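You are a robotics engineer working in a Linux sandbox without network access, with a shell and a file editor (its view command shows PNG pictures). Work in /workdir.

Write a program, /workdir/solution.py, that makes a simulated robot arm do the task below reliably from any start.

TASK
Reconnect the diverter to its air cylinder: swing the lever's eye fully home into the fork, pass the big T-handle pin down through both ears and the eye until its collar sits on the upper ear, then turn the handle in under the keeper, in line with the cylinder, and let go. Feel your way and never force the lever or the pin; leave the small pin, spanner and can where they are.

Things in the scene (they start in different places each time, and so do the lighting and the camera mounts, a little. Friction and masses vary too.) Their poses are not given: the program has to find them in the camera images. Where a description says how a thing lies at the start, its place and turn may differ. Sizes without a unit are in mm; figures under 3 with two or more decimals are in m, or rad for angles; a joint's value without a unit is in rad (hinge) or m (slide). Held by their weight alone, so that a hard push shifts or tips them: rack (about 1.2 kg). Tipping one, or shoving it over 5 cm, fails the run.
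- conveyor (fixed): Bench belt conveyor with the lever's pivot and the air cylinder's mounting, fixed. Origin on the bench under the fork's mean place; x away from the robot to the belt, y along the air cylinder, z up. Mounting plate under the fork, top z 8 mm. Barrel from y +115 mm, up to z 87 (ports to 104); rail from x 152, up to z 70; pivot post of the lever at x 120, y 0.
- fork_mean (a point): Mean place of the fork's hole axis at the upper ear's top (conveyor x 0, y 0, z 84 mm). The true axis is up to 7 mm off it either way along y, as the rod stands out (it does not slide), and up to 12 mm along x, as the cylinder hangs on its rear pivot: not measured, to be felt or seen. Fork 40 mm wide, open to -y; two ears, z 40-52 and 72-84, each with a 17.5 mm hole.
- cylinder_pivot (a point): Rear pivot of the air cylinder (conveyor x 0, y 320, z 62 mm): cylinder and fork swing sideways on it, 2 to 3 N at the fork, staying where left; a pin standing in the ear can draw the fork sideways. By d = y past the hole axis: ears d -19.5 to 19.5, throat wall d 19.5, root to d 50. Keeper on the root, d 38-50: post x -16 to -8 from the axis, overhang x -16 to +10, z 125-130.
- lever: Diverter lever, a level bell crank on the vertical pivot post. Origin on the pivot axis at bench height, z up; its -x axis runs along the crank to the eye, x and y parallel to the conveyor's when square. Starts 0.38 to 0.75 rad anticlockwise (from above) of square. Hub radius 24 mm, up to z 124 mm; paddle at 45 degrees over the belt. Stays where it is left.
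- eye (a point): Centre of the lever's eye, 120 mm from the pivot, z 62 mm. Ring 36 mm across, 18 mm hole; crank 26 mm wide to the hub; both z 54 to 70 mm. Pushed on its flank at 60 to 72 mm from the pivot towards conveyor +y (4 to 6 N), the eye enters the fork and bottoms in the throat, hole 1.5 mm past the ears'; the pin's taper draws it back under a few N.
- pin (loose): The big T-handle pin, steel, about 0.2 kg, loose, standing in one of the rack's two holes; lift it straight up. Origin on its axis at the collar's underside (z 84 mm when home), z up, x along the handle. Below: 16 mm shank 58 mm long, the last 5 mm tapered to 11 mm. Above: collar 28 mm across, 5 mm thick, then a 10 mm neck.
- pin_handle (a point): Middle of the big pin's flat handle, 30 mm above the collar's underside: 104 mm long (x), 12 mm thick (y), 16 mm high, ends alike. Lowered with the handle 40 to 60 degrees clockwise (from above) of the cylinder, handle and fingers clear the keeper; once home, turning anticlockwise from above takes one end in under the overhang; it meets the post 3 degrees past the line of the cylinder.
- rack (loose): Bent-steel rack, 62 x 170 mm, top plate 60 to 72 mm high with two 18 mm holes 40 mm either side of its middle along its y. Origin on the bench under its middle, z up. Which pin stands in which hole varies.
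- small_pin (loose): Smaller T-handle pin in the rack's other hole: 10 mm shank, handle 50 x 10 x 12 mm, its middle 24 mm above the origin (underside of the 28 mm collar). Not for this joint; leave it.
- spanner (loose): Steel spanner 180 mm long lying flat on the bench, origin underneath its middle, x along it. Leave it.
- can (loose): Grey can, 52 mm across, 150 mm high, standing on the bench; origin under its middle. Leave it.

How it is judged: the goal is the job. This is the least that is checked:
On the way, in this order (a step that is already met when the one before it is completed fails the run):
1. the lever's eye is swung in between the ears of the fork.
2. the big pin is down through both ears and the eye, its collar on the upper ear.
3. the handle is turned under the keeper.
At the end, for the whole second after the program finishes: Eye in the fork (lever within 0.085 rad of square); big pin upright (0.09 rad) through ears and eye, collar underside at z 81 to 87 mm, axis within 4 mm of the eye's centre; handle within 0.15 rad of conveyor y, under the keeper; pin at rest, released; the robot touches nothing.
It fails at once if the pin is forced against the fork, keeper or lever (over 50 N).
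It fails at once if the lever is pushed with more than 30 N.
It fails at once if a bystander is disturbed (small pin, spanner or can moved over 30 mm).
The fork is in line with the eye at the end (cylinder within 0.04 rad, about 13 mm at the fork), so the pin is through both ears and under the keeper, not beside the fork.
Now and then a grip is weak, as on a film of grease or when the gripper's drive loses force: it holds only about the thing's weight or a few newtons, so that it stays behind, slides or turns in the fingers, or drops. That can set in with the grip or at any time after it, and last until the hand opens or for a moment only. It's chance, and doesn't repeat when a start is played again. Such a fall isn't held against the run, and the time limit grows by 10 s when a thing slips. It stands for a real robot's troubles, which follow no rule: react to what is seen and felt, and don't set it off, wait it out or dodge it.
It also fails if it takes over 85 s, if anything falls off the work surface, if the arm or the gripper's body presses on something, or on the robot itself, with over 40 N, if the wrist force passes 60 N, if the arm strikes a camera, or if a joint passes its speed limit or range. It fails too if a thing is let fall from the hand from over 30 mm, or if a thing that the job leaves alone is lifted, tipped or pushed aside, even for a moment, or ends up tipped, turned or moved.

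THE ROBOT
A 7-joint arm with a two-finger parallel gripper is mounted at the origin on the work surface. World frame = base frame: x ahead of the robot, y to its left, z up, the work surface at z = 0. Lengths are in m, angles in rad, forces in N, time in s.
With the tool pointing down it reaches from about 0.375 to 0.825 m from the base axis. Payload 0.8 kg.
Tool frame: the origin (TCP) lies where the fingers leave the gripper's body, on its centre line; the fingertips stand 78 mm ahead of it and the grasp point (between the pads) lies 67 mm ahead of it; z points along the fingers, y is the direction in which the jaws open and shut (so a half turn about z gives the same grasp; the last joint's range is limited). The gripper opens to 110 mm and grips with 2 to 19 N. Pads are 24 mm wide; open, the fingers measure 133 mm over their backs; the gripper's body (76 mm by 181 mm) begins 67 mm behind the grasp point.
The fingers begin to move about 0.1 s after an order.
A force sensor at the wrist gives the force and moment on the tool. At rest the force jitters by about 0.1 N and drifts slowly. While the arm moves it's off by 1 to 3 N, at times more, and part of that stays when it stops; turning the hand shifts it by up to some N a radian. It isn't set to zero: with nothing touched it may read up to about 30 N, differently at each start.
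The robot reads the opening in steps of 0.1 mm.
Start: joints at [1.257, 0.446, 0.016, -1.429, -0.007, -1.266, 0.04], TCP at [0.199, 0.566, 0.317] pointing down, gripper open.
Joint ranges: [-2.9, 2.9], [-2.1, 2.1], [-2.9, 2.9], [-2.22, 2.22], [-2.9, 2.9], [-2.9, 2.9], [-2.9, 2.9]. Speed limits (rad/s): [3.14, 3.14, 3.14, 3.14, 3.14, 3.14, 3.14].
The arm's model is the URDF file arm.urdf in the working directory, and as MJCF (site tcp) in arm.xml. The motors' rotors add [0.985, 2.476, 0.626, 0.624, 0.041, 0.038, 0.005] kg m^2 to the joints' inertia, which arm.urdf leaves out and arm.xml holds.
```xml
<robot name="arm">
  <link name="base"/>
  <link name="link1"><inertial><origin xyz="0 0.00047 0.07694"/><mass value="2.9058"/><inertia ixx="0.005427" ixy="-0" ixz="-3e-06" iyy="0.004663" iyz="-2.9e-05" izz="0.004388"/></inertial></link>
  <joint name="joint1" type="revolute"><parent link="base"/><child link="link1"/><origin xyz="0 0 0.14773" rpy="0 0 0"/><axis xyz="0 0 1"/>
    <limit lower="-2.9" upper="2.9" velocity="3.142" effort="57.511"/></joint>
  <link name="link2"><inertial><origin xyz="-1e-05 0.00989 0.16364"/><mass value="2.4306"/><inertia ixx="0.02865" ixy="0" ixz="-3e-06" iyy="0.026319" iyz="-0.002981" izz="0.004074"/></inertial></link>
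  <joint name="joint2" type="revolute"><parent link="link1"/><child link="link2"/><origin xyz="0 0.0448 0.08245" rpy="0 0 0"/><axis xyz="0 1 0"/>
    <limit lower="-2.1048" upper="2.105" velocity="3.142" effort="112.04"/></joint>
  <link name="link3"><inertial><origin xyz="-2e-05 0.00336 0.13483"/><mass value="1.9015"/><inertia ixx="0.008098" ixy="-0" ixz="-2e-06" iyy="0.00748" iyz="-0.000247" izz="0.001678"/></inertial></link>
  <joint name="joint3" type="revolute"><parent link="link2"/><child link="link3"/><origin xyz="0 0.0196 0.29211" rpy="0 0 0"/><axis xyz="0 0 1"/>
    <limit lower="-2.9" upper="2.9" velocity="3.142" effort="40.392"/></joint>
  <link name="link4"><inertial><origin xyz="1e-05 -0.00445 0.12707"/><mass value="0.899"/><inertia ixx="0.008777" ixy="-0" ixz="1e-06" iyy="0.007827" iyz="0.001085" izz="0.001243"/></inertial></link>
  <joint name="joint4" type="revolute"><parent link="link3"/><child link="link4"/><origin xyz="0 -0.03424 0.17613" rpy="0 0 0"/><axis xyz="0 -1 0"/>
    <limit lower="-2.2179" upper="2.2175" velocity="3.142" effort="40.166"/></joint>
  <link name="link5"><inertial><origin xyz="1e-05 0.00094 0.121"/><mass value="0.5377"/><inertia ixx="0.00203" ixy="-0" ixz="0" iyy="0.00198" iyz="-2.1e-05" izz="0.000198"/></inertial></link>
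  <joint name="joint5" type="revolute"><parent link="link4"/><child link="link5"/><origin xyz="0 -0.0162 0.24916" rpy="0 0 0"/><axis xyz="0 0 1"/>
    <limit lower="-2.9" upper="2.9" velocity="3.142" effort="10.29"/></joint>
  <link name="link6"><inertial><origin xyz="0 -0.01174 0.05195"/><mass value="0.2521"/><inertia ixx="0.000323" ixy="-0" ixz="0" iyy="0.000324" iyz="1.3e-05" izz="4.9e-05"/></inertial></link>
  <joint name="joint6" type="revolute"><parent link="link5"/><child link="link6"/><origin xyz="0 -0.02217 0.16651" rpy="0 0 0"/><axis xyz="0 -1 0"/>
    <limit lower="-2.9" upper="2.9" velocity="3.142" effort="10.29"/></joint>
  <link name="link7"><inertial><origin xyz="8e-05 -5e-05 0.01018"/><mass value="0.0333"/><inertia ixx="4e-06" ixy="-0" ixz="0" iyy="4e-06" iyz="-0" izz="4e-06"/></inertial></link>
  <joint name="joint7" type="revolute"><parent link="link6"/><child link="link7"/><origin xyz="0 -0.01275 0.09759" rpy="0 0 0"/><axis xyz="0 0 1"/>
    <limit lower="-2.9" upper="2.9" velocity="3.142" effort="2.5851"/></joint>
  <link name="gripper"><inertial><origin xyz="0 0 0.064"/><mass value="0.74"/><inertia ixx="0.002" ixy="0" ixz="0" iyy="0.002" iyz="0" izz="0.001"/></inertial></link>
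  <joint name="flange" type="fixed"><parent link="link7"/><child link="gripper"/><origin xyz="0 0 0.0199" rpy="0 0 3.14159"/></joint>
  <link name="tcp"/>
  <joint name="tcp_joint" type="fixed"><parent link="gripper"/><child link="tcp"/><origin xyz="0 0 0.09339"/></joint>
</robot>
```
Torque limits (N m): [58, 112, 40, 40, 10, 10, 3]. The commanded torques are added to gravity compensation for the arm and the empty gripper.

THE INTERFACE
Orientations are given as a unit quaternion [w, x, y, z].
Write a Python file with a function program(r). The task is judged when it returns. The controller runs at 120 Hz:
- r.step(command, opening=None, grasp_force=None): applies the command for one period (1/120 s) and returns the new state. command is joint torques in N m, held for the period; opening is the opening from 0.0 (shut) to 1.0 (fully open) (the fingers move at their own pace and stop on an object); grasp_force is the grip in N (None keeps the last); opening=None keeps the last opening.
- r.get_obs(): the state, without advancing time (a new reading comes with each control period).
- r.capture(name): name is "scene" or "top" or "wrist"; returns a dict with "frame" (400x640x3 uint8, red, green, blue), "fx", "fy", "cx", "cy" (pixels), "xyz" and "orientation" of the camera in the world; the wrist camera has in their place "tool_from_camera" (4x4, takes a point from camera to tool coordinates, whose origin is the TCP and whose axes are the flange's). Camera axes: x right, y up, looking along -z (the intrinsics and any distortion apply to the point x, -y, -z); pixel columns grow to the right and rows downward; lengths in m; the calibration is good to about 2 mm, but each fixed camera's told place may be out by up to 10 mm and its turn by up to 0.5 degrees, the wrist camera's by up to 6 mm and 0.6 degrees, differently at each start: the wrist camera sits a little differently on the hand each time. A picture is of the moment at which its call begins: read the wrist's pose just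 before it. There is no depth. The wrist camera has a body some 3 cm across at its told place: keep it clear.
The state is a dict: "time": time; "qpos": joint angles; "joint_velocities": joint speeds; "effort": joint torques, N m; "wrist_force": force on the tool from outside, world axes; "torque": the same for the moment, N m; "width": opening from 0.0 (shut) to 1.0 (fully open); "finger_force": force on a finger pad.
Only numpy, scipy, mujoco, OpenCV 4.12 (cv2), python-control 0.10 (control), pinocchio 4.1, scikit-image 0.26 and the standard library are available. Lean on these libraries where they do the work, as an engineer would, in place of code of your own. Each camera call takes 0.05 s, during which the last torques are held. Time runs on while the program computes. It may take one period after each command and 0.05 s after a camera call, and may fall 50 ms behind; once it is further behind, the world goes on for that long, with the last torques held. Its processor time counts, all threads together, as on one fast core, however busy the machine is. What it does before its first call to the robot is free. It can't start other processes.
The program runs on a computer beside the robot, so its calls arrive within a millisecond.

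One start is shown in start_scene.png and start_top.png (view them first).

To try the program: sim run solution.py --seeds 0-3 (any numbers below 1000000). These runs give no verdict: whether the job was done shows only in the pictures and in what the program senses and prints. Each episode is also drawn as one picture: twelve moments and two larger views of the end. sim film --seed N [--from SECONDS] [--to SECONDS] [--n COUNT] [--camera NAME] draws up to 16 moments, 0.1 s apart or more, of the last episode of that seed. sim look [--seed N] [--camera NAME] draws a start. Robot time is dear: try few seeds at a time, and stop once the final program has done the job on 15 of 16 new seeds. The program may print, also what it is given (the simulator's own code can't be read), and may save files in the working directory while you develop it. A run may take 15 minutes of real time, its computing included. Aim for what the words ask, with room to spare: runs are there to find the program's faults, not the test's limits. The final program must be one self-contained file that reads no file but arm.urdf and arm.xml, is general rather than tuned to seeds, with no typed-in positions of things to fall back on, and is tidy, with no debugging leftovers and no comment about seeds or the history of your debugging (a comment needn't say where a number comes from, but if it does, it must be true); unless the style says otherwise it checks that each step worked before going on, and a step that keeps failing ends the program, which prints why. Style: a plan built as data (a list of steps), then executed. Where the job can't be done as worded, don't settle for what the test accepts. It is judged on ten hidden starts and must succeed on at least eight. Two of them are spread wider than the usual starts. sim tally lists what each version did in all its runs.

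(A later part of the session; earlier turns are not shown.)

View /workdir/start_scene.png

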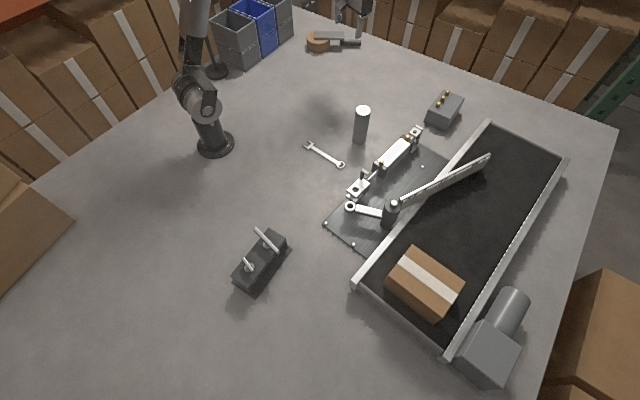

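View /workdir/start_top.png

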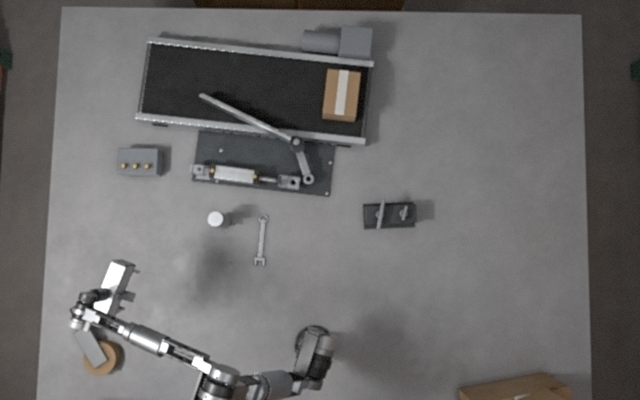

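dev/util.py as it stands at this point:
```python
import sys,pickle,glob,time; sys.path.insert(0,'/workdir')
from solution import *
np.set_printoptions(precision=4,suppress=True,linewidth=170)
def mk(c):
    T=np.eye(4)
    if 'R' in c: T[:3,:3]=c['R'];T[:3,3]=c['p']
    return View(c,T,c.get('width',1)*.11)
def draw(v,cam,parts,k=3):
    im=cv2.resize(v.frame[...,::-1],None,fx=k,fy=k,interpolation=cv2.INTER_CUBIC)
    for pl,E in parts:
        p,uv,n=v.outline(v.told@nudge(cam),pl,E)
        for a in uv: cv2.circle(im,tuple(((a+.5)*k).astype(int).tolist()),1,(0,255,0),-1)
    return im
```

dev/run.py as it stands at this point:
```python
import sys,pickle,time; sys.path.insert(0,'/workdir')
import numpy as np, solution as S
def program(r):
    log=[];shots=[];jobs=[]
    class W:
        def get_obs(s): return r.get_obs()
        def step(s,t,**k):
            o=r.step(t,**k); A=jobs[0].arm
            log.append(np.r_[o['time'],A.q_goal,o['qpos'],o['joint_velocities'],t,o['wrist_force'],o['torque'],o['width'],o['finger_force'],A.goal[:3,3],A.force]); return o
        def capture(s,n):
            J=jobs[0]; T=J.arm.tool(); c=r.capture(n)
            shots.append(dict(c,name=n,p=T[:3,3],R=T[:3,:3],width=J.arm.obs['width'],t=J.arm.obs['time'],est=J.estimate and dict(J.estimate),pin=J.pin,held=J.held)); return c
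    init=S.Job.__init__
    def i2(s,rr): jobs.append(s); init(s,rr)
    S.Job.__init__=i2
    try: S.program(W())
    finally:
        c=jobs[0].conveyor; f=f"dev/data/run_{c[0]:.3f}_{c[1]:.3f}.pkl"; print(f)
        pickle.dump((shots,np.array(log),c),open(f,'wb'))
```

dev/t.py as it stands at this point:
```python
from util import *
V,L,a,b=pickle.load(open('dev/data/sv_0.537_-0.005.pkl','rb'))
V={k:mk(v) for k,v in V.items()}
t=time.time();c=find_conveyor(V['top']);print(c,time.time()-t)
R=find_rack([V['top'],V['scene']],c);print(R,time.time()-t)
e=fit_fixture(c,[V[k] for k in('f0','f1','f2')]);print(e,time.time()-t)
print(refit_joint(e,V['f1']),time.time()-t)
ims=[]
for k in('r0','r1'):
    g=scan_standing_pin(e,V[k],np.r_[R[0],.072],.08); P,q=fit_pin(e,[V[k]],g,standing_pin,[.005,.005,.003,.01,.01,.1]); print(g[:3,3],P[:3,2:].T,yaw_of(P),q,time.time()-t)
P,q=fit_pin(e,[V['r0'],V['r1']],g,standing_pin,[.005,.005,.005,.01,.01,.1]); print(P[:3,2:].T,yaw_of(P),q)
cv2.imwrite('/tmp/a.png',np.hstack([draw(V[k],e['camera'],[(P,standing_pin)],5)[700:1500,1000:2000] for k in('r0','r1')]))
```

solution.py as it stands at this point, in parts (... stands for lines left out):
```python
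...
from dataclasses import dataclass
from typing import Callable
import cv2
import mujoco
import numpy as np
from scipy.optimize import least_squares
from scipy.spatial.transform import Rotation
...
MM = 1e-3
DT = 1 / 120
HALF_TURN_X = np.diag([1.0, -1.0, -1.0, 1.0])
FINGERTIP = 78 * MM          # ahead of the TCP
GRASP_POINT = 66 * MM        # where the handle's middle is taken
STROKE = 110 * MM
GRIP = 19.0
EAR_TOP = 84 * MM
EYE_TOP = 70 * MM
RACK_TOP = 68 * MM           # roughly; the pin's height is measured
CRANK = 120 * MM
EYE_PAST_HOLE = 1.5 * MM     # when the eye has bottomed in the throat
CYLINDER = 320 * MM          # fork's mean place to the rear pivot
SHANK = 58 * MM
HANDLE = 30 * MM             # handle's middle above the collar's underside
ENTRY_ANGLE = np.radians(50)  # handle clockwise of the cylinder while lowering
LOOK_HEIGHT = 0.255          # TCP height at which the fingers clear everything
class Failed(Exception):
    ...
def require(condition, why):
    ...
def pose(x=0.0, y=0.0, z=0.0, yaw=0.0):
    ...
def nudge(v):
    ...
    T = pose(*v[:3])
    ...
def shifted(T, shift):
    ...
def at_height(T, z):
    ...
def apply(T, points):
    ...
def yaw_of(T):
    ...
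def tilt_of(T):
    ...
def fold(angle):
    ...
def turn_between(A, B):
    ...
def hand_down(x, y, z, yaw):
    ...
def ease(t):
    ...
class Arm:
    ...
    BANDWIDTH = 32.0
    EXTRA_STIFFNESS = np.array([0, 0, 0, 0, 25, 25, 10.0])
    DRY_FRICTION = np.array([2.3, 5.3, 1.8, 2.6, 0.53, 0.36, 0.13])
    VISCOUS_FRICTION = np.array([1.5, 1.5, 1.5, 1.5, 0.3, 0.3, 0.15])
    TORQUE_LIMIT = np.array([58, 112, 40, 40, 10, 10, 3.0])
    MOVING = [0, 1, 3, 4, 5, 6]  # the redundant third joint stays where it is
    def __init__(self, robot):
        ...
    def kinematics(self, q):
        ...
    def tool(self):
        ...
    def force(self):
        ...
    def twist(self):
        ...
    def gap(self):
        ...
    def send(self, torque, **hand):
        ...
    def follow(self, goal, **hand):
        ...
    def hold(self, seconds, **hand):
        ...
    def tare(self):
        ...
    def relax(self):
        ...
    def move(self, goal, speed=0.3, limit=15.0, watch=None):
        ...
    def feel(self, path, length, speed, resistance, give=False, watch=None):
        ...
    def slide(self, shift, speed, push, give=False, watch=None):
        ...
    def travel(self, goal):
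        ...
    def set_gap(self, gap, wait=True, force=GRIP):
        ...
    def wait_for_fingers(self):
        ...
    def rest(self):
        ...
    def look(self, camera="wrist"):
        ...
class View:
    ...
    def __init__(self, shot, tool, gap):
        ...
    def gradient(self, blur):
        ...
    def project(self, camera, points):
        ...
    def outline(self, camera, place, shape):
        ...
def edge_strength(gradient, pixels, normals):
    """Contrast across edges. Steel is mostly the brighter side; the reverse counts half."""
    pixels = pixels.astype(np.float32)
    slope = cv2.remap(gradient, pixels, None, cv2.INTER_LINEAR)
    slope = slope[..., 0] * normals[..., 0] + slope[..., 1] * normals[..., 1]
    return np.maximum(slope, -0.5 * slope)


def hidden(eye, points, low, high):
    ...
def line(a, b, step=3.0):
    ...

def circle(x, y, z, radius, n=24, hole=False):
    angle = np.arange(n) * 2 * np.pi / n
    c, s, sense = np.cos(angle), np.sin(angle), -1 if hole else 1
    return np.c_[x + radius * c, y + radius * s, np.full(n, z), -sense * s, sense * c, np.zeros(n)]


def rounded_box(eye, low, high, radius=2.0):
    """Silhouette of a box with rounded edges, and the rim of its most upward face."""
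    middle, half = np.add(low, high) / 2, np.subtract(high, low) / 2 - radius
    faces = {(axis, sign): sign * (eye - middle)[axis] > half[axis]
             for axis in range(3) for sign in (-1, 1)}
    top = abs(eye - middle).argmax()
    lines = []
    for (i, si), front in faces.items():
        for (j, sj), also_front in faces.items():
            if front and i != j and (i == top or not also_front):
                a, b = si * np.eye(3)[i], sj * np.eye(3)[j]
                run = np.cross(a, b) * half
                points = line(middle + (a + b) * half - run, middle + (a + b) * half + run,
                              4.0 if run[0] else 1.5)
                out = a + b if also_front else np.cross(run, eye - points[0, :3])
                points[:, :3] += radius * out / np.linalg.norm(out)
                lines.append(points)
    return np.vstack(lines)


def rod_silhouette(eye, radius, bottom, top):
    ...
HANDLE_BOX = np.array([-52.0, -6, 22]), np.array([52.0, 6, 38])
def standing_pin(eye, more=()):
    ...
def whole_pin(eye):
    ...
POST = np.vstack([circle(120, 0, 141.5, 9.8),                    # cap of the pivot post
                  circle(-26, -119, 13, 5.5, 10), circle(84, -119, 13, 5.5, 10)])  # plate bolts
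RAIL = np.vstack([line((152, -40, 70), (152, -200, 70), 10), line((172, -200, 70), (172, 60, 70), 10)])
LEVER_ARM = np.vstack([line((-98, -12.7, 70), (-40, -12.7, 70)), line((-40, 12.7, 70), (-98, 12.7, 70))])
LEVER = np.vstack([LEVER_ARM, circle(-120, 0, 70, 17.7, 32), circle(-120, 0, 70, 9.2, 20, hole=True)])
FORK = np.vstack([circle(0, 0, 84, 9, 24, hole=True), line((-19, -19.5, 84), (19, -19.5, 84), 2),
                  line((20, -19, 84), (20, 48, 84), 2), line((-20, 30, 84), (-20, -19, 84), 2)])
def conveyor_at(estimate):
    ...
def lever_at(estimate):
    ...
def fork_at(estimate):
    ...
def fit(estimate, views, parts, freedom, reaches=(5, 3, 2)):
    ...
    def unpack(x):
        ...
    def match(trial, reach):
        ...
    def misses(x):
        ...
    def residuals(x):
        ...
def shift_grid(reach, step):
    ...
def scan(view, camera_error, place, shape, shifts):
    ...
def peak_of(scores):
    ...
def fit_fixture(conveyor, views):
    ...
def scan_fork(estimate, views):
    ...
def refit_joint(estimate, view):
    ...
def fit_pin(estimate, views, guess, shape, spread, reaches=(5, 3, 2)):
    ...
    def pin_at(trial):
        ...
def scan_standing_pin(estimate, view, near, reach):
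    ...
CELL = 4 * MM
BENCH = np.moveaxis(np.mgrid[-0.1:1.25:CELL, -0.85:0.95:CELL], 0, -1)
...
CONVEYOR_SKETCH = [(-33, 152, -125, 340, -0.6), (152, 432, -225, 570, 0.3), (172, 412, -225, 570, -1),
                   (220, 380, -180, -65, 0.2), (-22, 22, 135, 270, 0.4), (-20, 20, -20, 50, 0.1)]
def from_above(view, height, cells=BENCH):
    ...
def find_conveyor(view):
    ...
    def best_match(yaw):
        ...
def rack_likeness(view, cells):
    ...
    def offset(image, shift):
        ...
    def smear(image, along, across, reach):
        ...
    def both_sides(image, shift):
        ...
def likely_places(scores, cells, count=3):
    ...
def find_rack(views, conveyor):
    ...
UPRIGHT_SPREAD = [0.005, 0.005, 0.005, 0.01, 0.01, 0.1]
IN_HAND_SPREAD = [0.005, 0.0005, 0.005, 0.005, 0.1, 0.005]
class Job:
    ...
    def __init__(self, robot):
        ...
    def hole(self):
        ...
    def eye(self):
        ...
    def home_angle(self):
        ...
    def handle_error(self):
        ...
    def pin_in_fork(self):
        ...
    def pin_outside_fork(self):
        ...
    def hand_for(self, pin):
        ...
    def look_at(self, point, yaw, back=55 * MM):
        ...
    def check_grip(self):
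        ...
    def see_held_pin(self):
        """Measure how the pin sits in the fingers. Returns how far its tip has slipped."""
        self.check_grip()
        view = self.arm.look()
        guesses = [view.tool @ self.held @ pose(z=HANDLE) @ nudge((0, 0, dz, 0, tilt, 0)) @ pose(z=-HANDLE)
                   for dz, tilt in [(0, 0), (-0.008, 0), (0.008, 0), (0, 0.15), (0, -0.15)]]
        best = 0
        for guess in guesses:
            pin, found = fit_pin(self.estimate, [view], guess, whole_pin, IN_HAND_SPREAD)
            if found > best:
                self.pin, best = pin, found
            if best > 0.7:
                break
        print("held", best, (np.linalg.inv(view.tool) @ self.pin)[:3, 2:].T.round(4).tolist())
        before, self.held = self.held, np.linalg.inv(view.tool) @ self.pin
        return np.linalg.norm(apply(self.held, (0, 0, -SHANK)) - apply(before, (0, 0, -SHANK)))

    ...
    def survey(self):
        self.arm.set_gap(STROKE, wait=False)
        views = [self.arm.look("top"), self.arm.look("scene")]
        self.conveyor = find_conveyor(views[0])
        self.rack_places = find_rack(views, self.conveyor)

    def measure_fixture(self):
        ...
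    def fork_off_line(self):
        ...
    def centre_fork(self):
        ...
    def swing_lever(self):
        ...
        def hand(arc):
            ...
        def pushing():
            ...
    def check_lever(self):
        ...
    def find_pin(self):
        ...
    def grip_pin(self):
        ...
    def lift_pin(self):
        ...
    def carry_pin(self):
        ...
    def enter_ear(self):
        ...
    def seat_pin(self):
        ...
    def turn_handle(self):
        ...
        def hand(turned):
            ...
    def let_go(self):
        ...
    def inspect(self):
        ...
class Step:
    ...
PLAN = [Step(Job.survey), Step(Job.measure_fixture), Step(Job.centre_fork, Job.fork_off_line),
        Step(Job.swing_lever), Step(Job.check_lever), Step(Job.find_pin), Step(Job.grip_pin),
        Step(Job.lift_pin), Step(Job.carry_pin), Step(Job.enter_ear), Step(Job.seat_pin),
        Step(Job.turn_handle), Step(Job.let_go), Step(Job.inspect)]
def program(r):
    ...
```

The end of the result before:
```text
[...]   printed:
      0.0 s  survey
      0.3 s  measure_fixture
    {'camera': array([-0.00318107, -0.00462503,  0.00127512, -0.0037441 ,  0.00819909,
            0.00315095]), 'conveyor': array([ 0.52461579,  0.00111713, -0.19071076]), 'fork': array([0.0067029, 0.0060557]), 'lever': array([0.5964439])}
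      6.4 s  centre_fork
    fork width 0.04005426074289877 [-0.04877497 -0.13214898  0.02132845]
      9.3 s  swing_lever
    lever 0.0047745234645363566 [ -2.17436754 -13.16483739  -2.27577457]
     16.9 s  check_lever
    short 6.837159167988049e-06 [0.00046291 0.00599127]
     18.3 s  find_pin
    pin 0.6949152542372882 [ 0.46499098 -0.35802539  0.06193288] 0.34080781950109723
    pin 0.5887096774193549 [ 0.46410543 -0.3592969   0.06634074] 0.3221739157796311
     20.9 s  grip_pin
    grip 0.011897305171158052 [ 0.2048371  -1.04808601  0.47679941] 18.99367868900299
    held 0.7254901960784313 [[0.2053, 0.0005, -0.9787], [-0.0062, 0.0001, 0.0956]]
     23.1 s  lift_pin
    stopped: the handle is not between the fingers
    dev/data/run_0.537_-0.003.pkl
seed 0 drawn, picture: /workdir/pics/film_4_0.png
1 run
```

```bash
cd /workdir; cat > dev/plot.py <<'E'
from util import *
import matplotlib; matplotlib.use('Agg'); import matplotlib.pyplot as P
S,L,c=pickle.load(open(sys.argv[1],'rb'))
t0,t1=float(sys.argv[2]),float(sys.argv[3]); L=L[(L[:,0]>t0)&(L[:,0]<t1)]; t=L[:,0]
class R: get_obs=lambda s:dict(qpos=np.zeros(7),wrist_force=np.zeros(3),torque=np.zeros(3))
A=Arm(R()); E=np.array([apply(A.kinematics(l[8:15])[0],(0,0,.1))-apply(A.kinematics(l[1:8])[0],(0,0,.1)) for l in L])
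f,ax=P.subplots(6,1,figsize=(16,12),sharex=True)
ax[0].plot(t,E*1e3);ax[1].plot(t,L[:,40:43]);ax[2].plot(t,L[:,32:35]);ax[3].plot(t,L[:,35]*110);ax[4].plot(t,L[:,36]);ax[5].plot(t,L[:,39])
for a,n in zip(ax,'err force torque gap finger z'.split()): a.set_ylabel(n);a.grid()
P.tight_layout();P.savefig('/tmp/b.png')
E
python dev/plot.py dev/data/run_0.537_-0.003.pkl 6 26
cat > dev/t.py <<'E'
from util import *
S,L,c=pickle.load(open('dev/data/run_0.537_-0.003.pkl','rb'))
e=S[-1]['est']; V=[mk(s) for s in S]
P=S[-1]['pin']
ims=[draw(V[-4],e['camera'],[(fork_at(S[-3]['est']),FORK),(lever_at(S[-3]['est']),LEVER_ARM)],4)[150:950,800:1700]]+[draw(v,e['camera'],[(P,standing_pin)],4)[a:a+800,800:1700] for v,a in zip(V[-3:-1],(100,500))]+[draw(V[-1],e['camera'],[(V[-1].tool@S[-1]['held'],whole_pin)],4)[450:1250,800:1700]]
cv2.imwrite('/tmp/a.png',np.vstack([np.hstack(ims[:2]),np.hstack(ims[2:])]))
E
python dev/t.py
```

View /tmp/a.png

View /tmp/b.png

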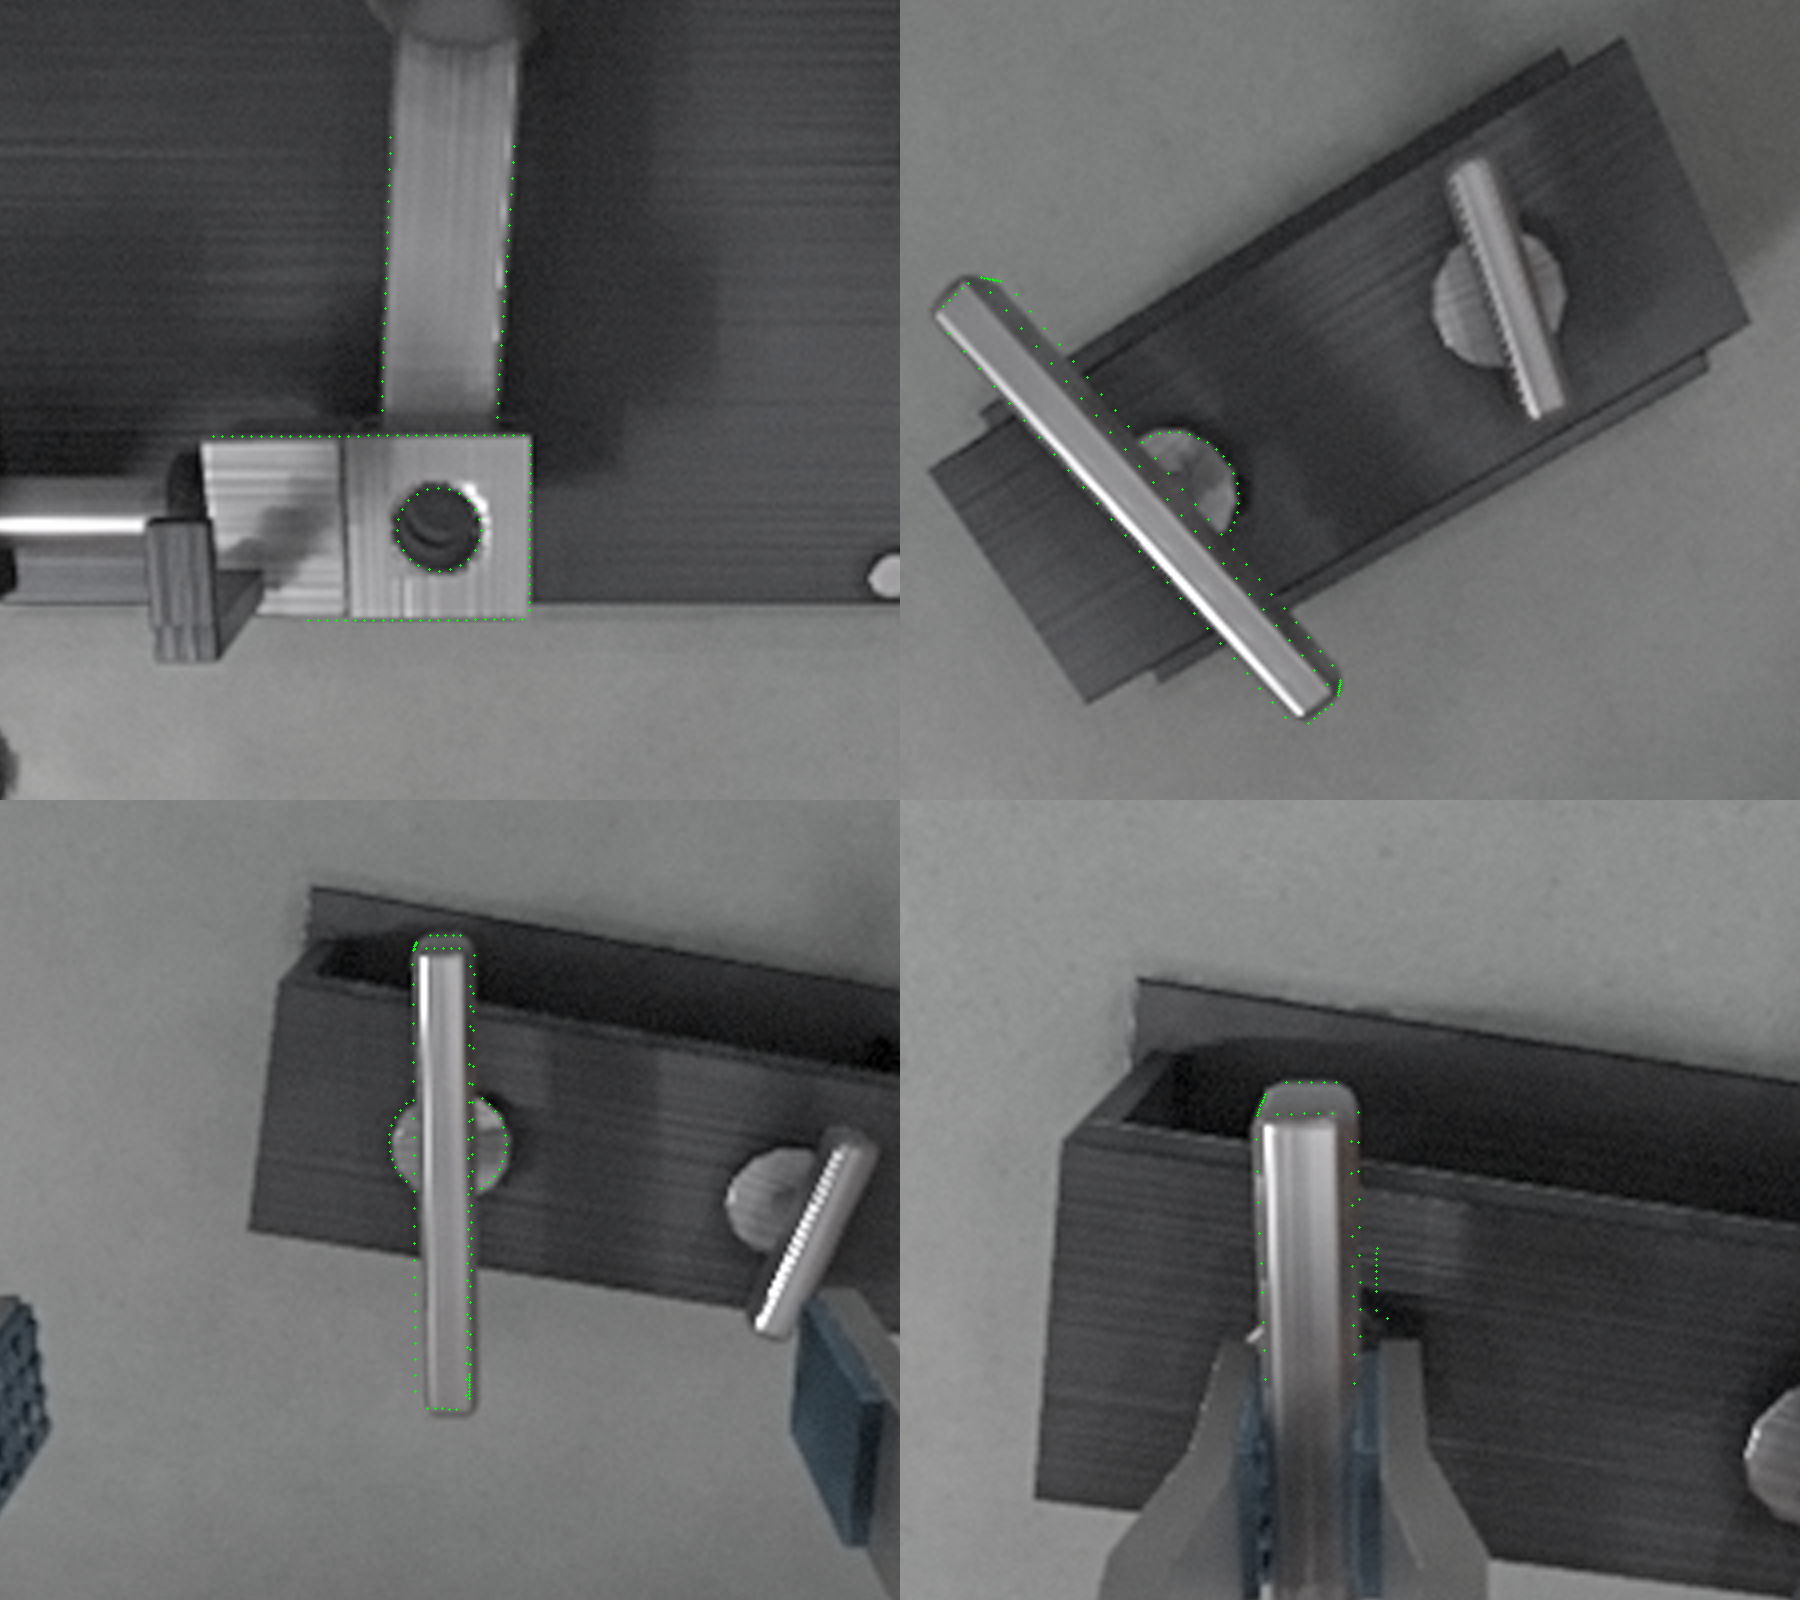

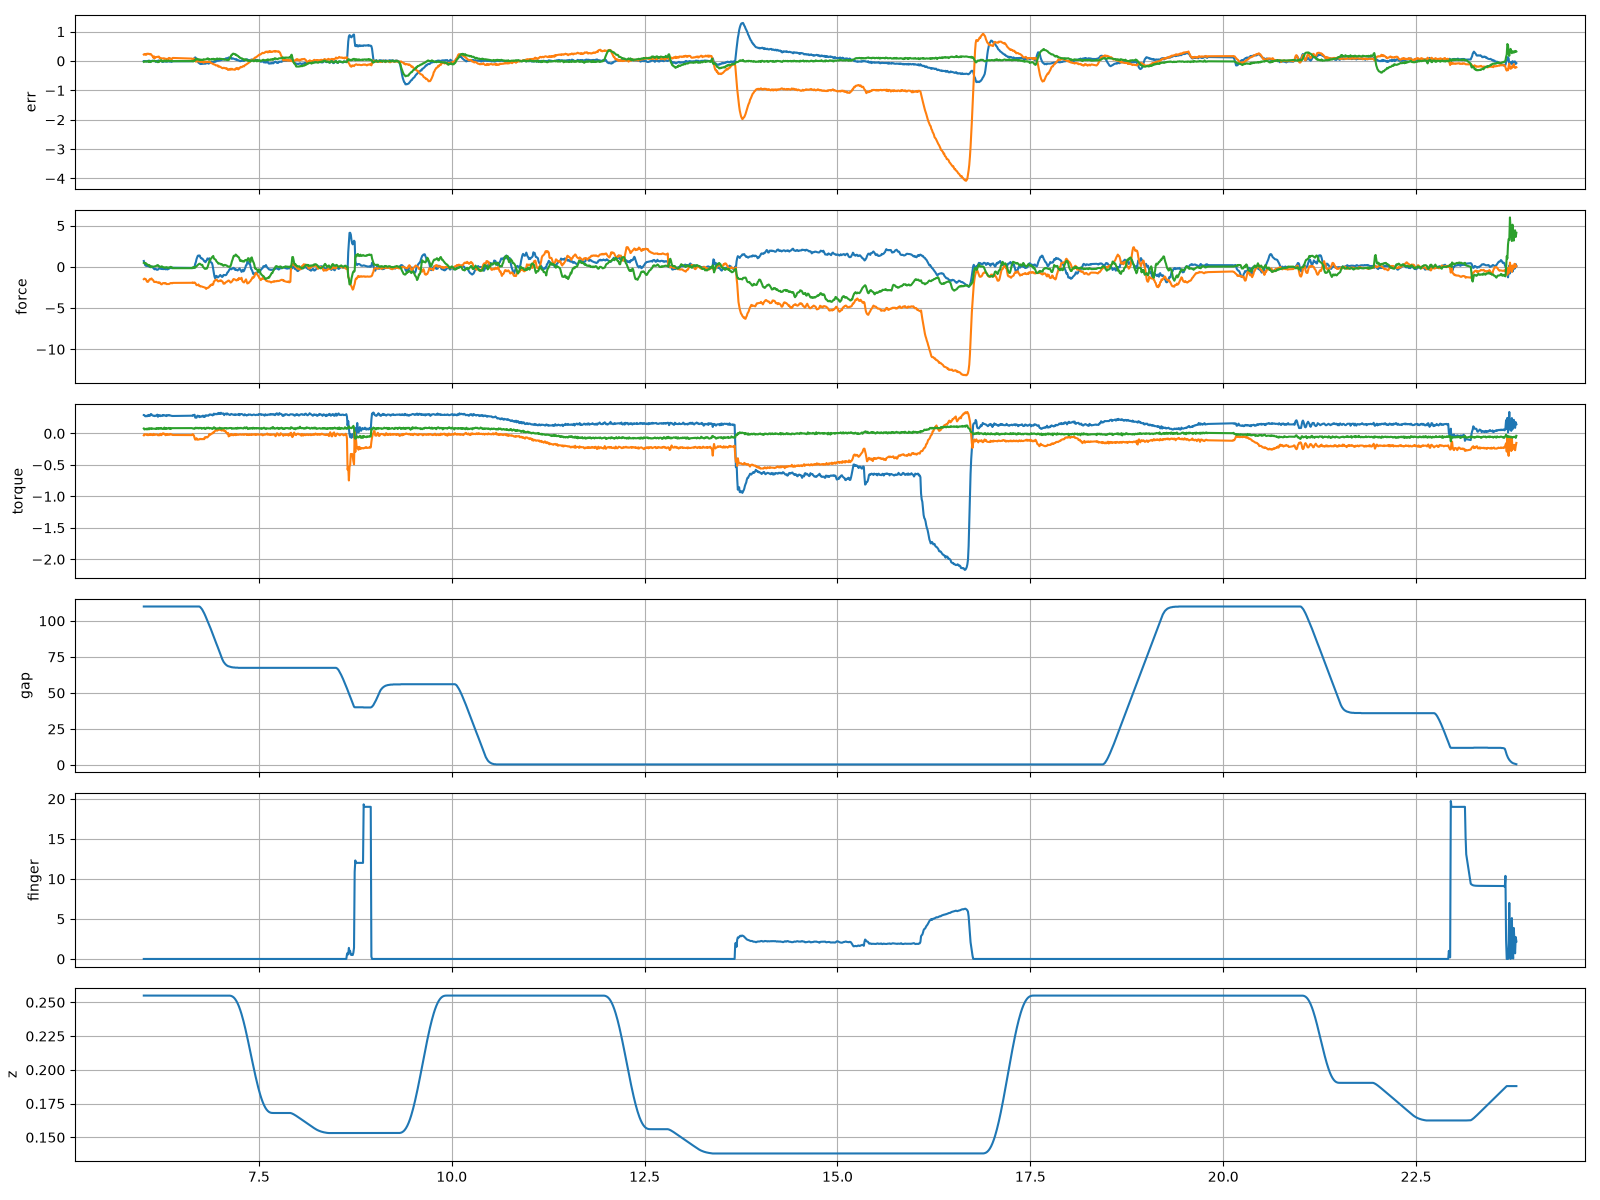

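```bash
cd /workdir; python - <<'E'
s=open('solution.py').read()
a=s.index("def rounded_box"); b=s.index("POST = ")
s=s[:a]+'''def rectangle(x, y, z):
    return np.vstack([line((2 - x, -y, z), (x - 2, -y, z)), line((x, 1 - y, z), (x, y - 1, z), 1),
                      line((x - 2, y, z), (2 - x, y, z)), line((-x, y - 1, z), (-x, 1 - y, z), 1)])


HANDLE_BOX = np.array([-52.0, -6, 22]), np.array([52.0, 6, 38])
HANDLE_TOP = rectangle(50.7, 4.7, 37.5)  # the bright face inside the rounded edges
COLLAR = circle(0, 0, 5, 13.7, 48)


def standing_pin(eye):
    return np.vstack([HANDLE_TOP, COLLAR[~hidden(eye, COLLAR[:, :3], *HANDLE_BOX)]])


'''+s[b:]
s=s.replace("Steel is mostly the brighter side; the reverse counts half.","Steel is mostly the brighter side; the reverse counts for less.").replace("-0.5 * slope","-0.3 * slope")
a=s.index("        guesses = [view.tool"); b=s.index("    # Steps")
s=s[:a]+'''        self.arm.look("scene")
        self.pin = view.tool @ self.held
        return 0

'''+s[b:]
open('solution.py','w').write(s)
E
cat > dev/t.py <<'E'
from util import *
S,L,c=pickle.load(open('dev/data/run_0.537_-0.003.pkl','rb'))
e=S[-1]['est']; V=[mk(s) for s in S]
W=pickle.load(open('dev/data/sv_0.537_-0.005.pkl','rb'))[0]
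r0,r1=mk(W['r0']),mk(W['r1'])
for vs in ([V[-3]],[V[-2]],[r0],[r1],[r0,r1],[V[-3],V[-2],r0,r1],[V[-3],V[-2]]):
    P,q=fit_pin(e,vs,S[-1]['pin'],standing_pin,UPRIGHT_SPREAD);print(P[:3,2:].T.ravel(),yaw_of(P),q)
ims=[draw(v,e['camera'],[(P,standing_pin)],4)[a:a+800,800:1700] for v,a in zip(V[-3:-1],(100,500))]
cv2.imwrite('/tmp/a.png',np.hstack(ims))
E
python dev/t.py; sim run dev/run.py --seeds 1
```

View /tmp/a.png

```text
[-0.0025  0.0095  1.      0.465  -0.3587  0.0658] 0.3433965728801223 1.0
[-0.0056  0.0119  0.9999  0.4635 -0.3604  0.0663] 0.34809098383856724 0.9814814814814815
[-0.0059  0.0088  0.9999  0.4651 -0.3569  0.0663] 0.3441472922063949 1.0
[-0.0062  0.0089  0.9999  0.4636 -0.359   0.0668] 0.34495466232069516 1.0
[-0.0046  0.0008  1.      0.4653 -0.3595  0.0713] 0.34270136969580073 0.8786407766990292
[-0.0157  0.0041  0.9999  0.465  -0.3598  0.071 ] 0.34204380598741874 0.9152542372881356
[-0.0113  0.0105  0.9999  0.4647 -0.36    0.0695] 0.3432377423267453 0.9468599033816425
seed 1: ran (37.83 s, 1.1 s of it while the program computed)
  peaks (forces smoothed over 0.04 s; joint_speed as a share of its limit): {'wrist_N': 14.32, 'joint_speed': 0.73}
  printed:
      0.0 s  survey
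      0.3 s  measure_fixture
    {'camera': array([ 0.00335419, -0.00302174,  0.00046792, -0.00092739,  0.00299401,
            0.00105982]), 'conveyor': array([0.51107699, 0.11488451, 0.05114311]), 'fork': array([-0.00478865, -0.00096892]), 'lever': array([0.67662581])}
      6.0 s  centre_fork
    fork width 0.04005426074289877 [-0.02042456  0.08699346 -0.03396752]
      8.8 s  swing_lever
    lever 0.005478271583097084 [  2.56429121 -13.12087034  -4.75990441]
     16.6 s  check_lever
    short -0.00036903723076324506 [-0.00053056 -0.00105595]
     18.0 s  find_pin
    pin 0.8113207547169812 [ 0.47977309 -0.4438269   0.06733116] 3.053416706496963
    pin 0.8084112149532711 [ 0.47937455 -0.4433478   0.06957019] -0.07279326875565144
     20.8 s  grip_pin
    grip 0.011897305171158052 [ 0.1838288   0.05873932 -0.33462083] 18.993528485298157
     23.3 s  lift_pin
    lift [-0.13847862  0.03169166 -1.68368505]
     25.1 s  carry_pin
     28.4 s  enter_ear
    ear 6.642898712831344e-05 [-0.06655024  0.30191613 -0.13541212]
     29.8 s  seat_pin
    off 0.0005456285191972957
    seat 0.0009097576280585017 [-0.86512181  0.88123706  8.86520095]
    height -0.0024477039109267185
     32.8 s  turn_handle
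    turn 0.002063249716401705 [0.22967305 0.69148927 6.44849231] 0.07539670641329928
     34.4 s  let_go
     35.6 s  inspect
    final 0.6157407407407407 [-0.00144113 -0.00277656 -0.00774107] -0.0017757748260123218 0.005162210089587027
    stopped: the pin is not seen home in the fork
    dev/data/run_0.509_0.126.pkl
seed 1 drawn, picture: /workdir/pics/film_5_1.png
1 run
```

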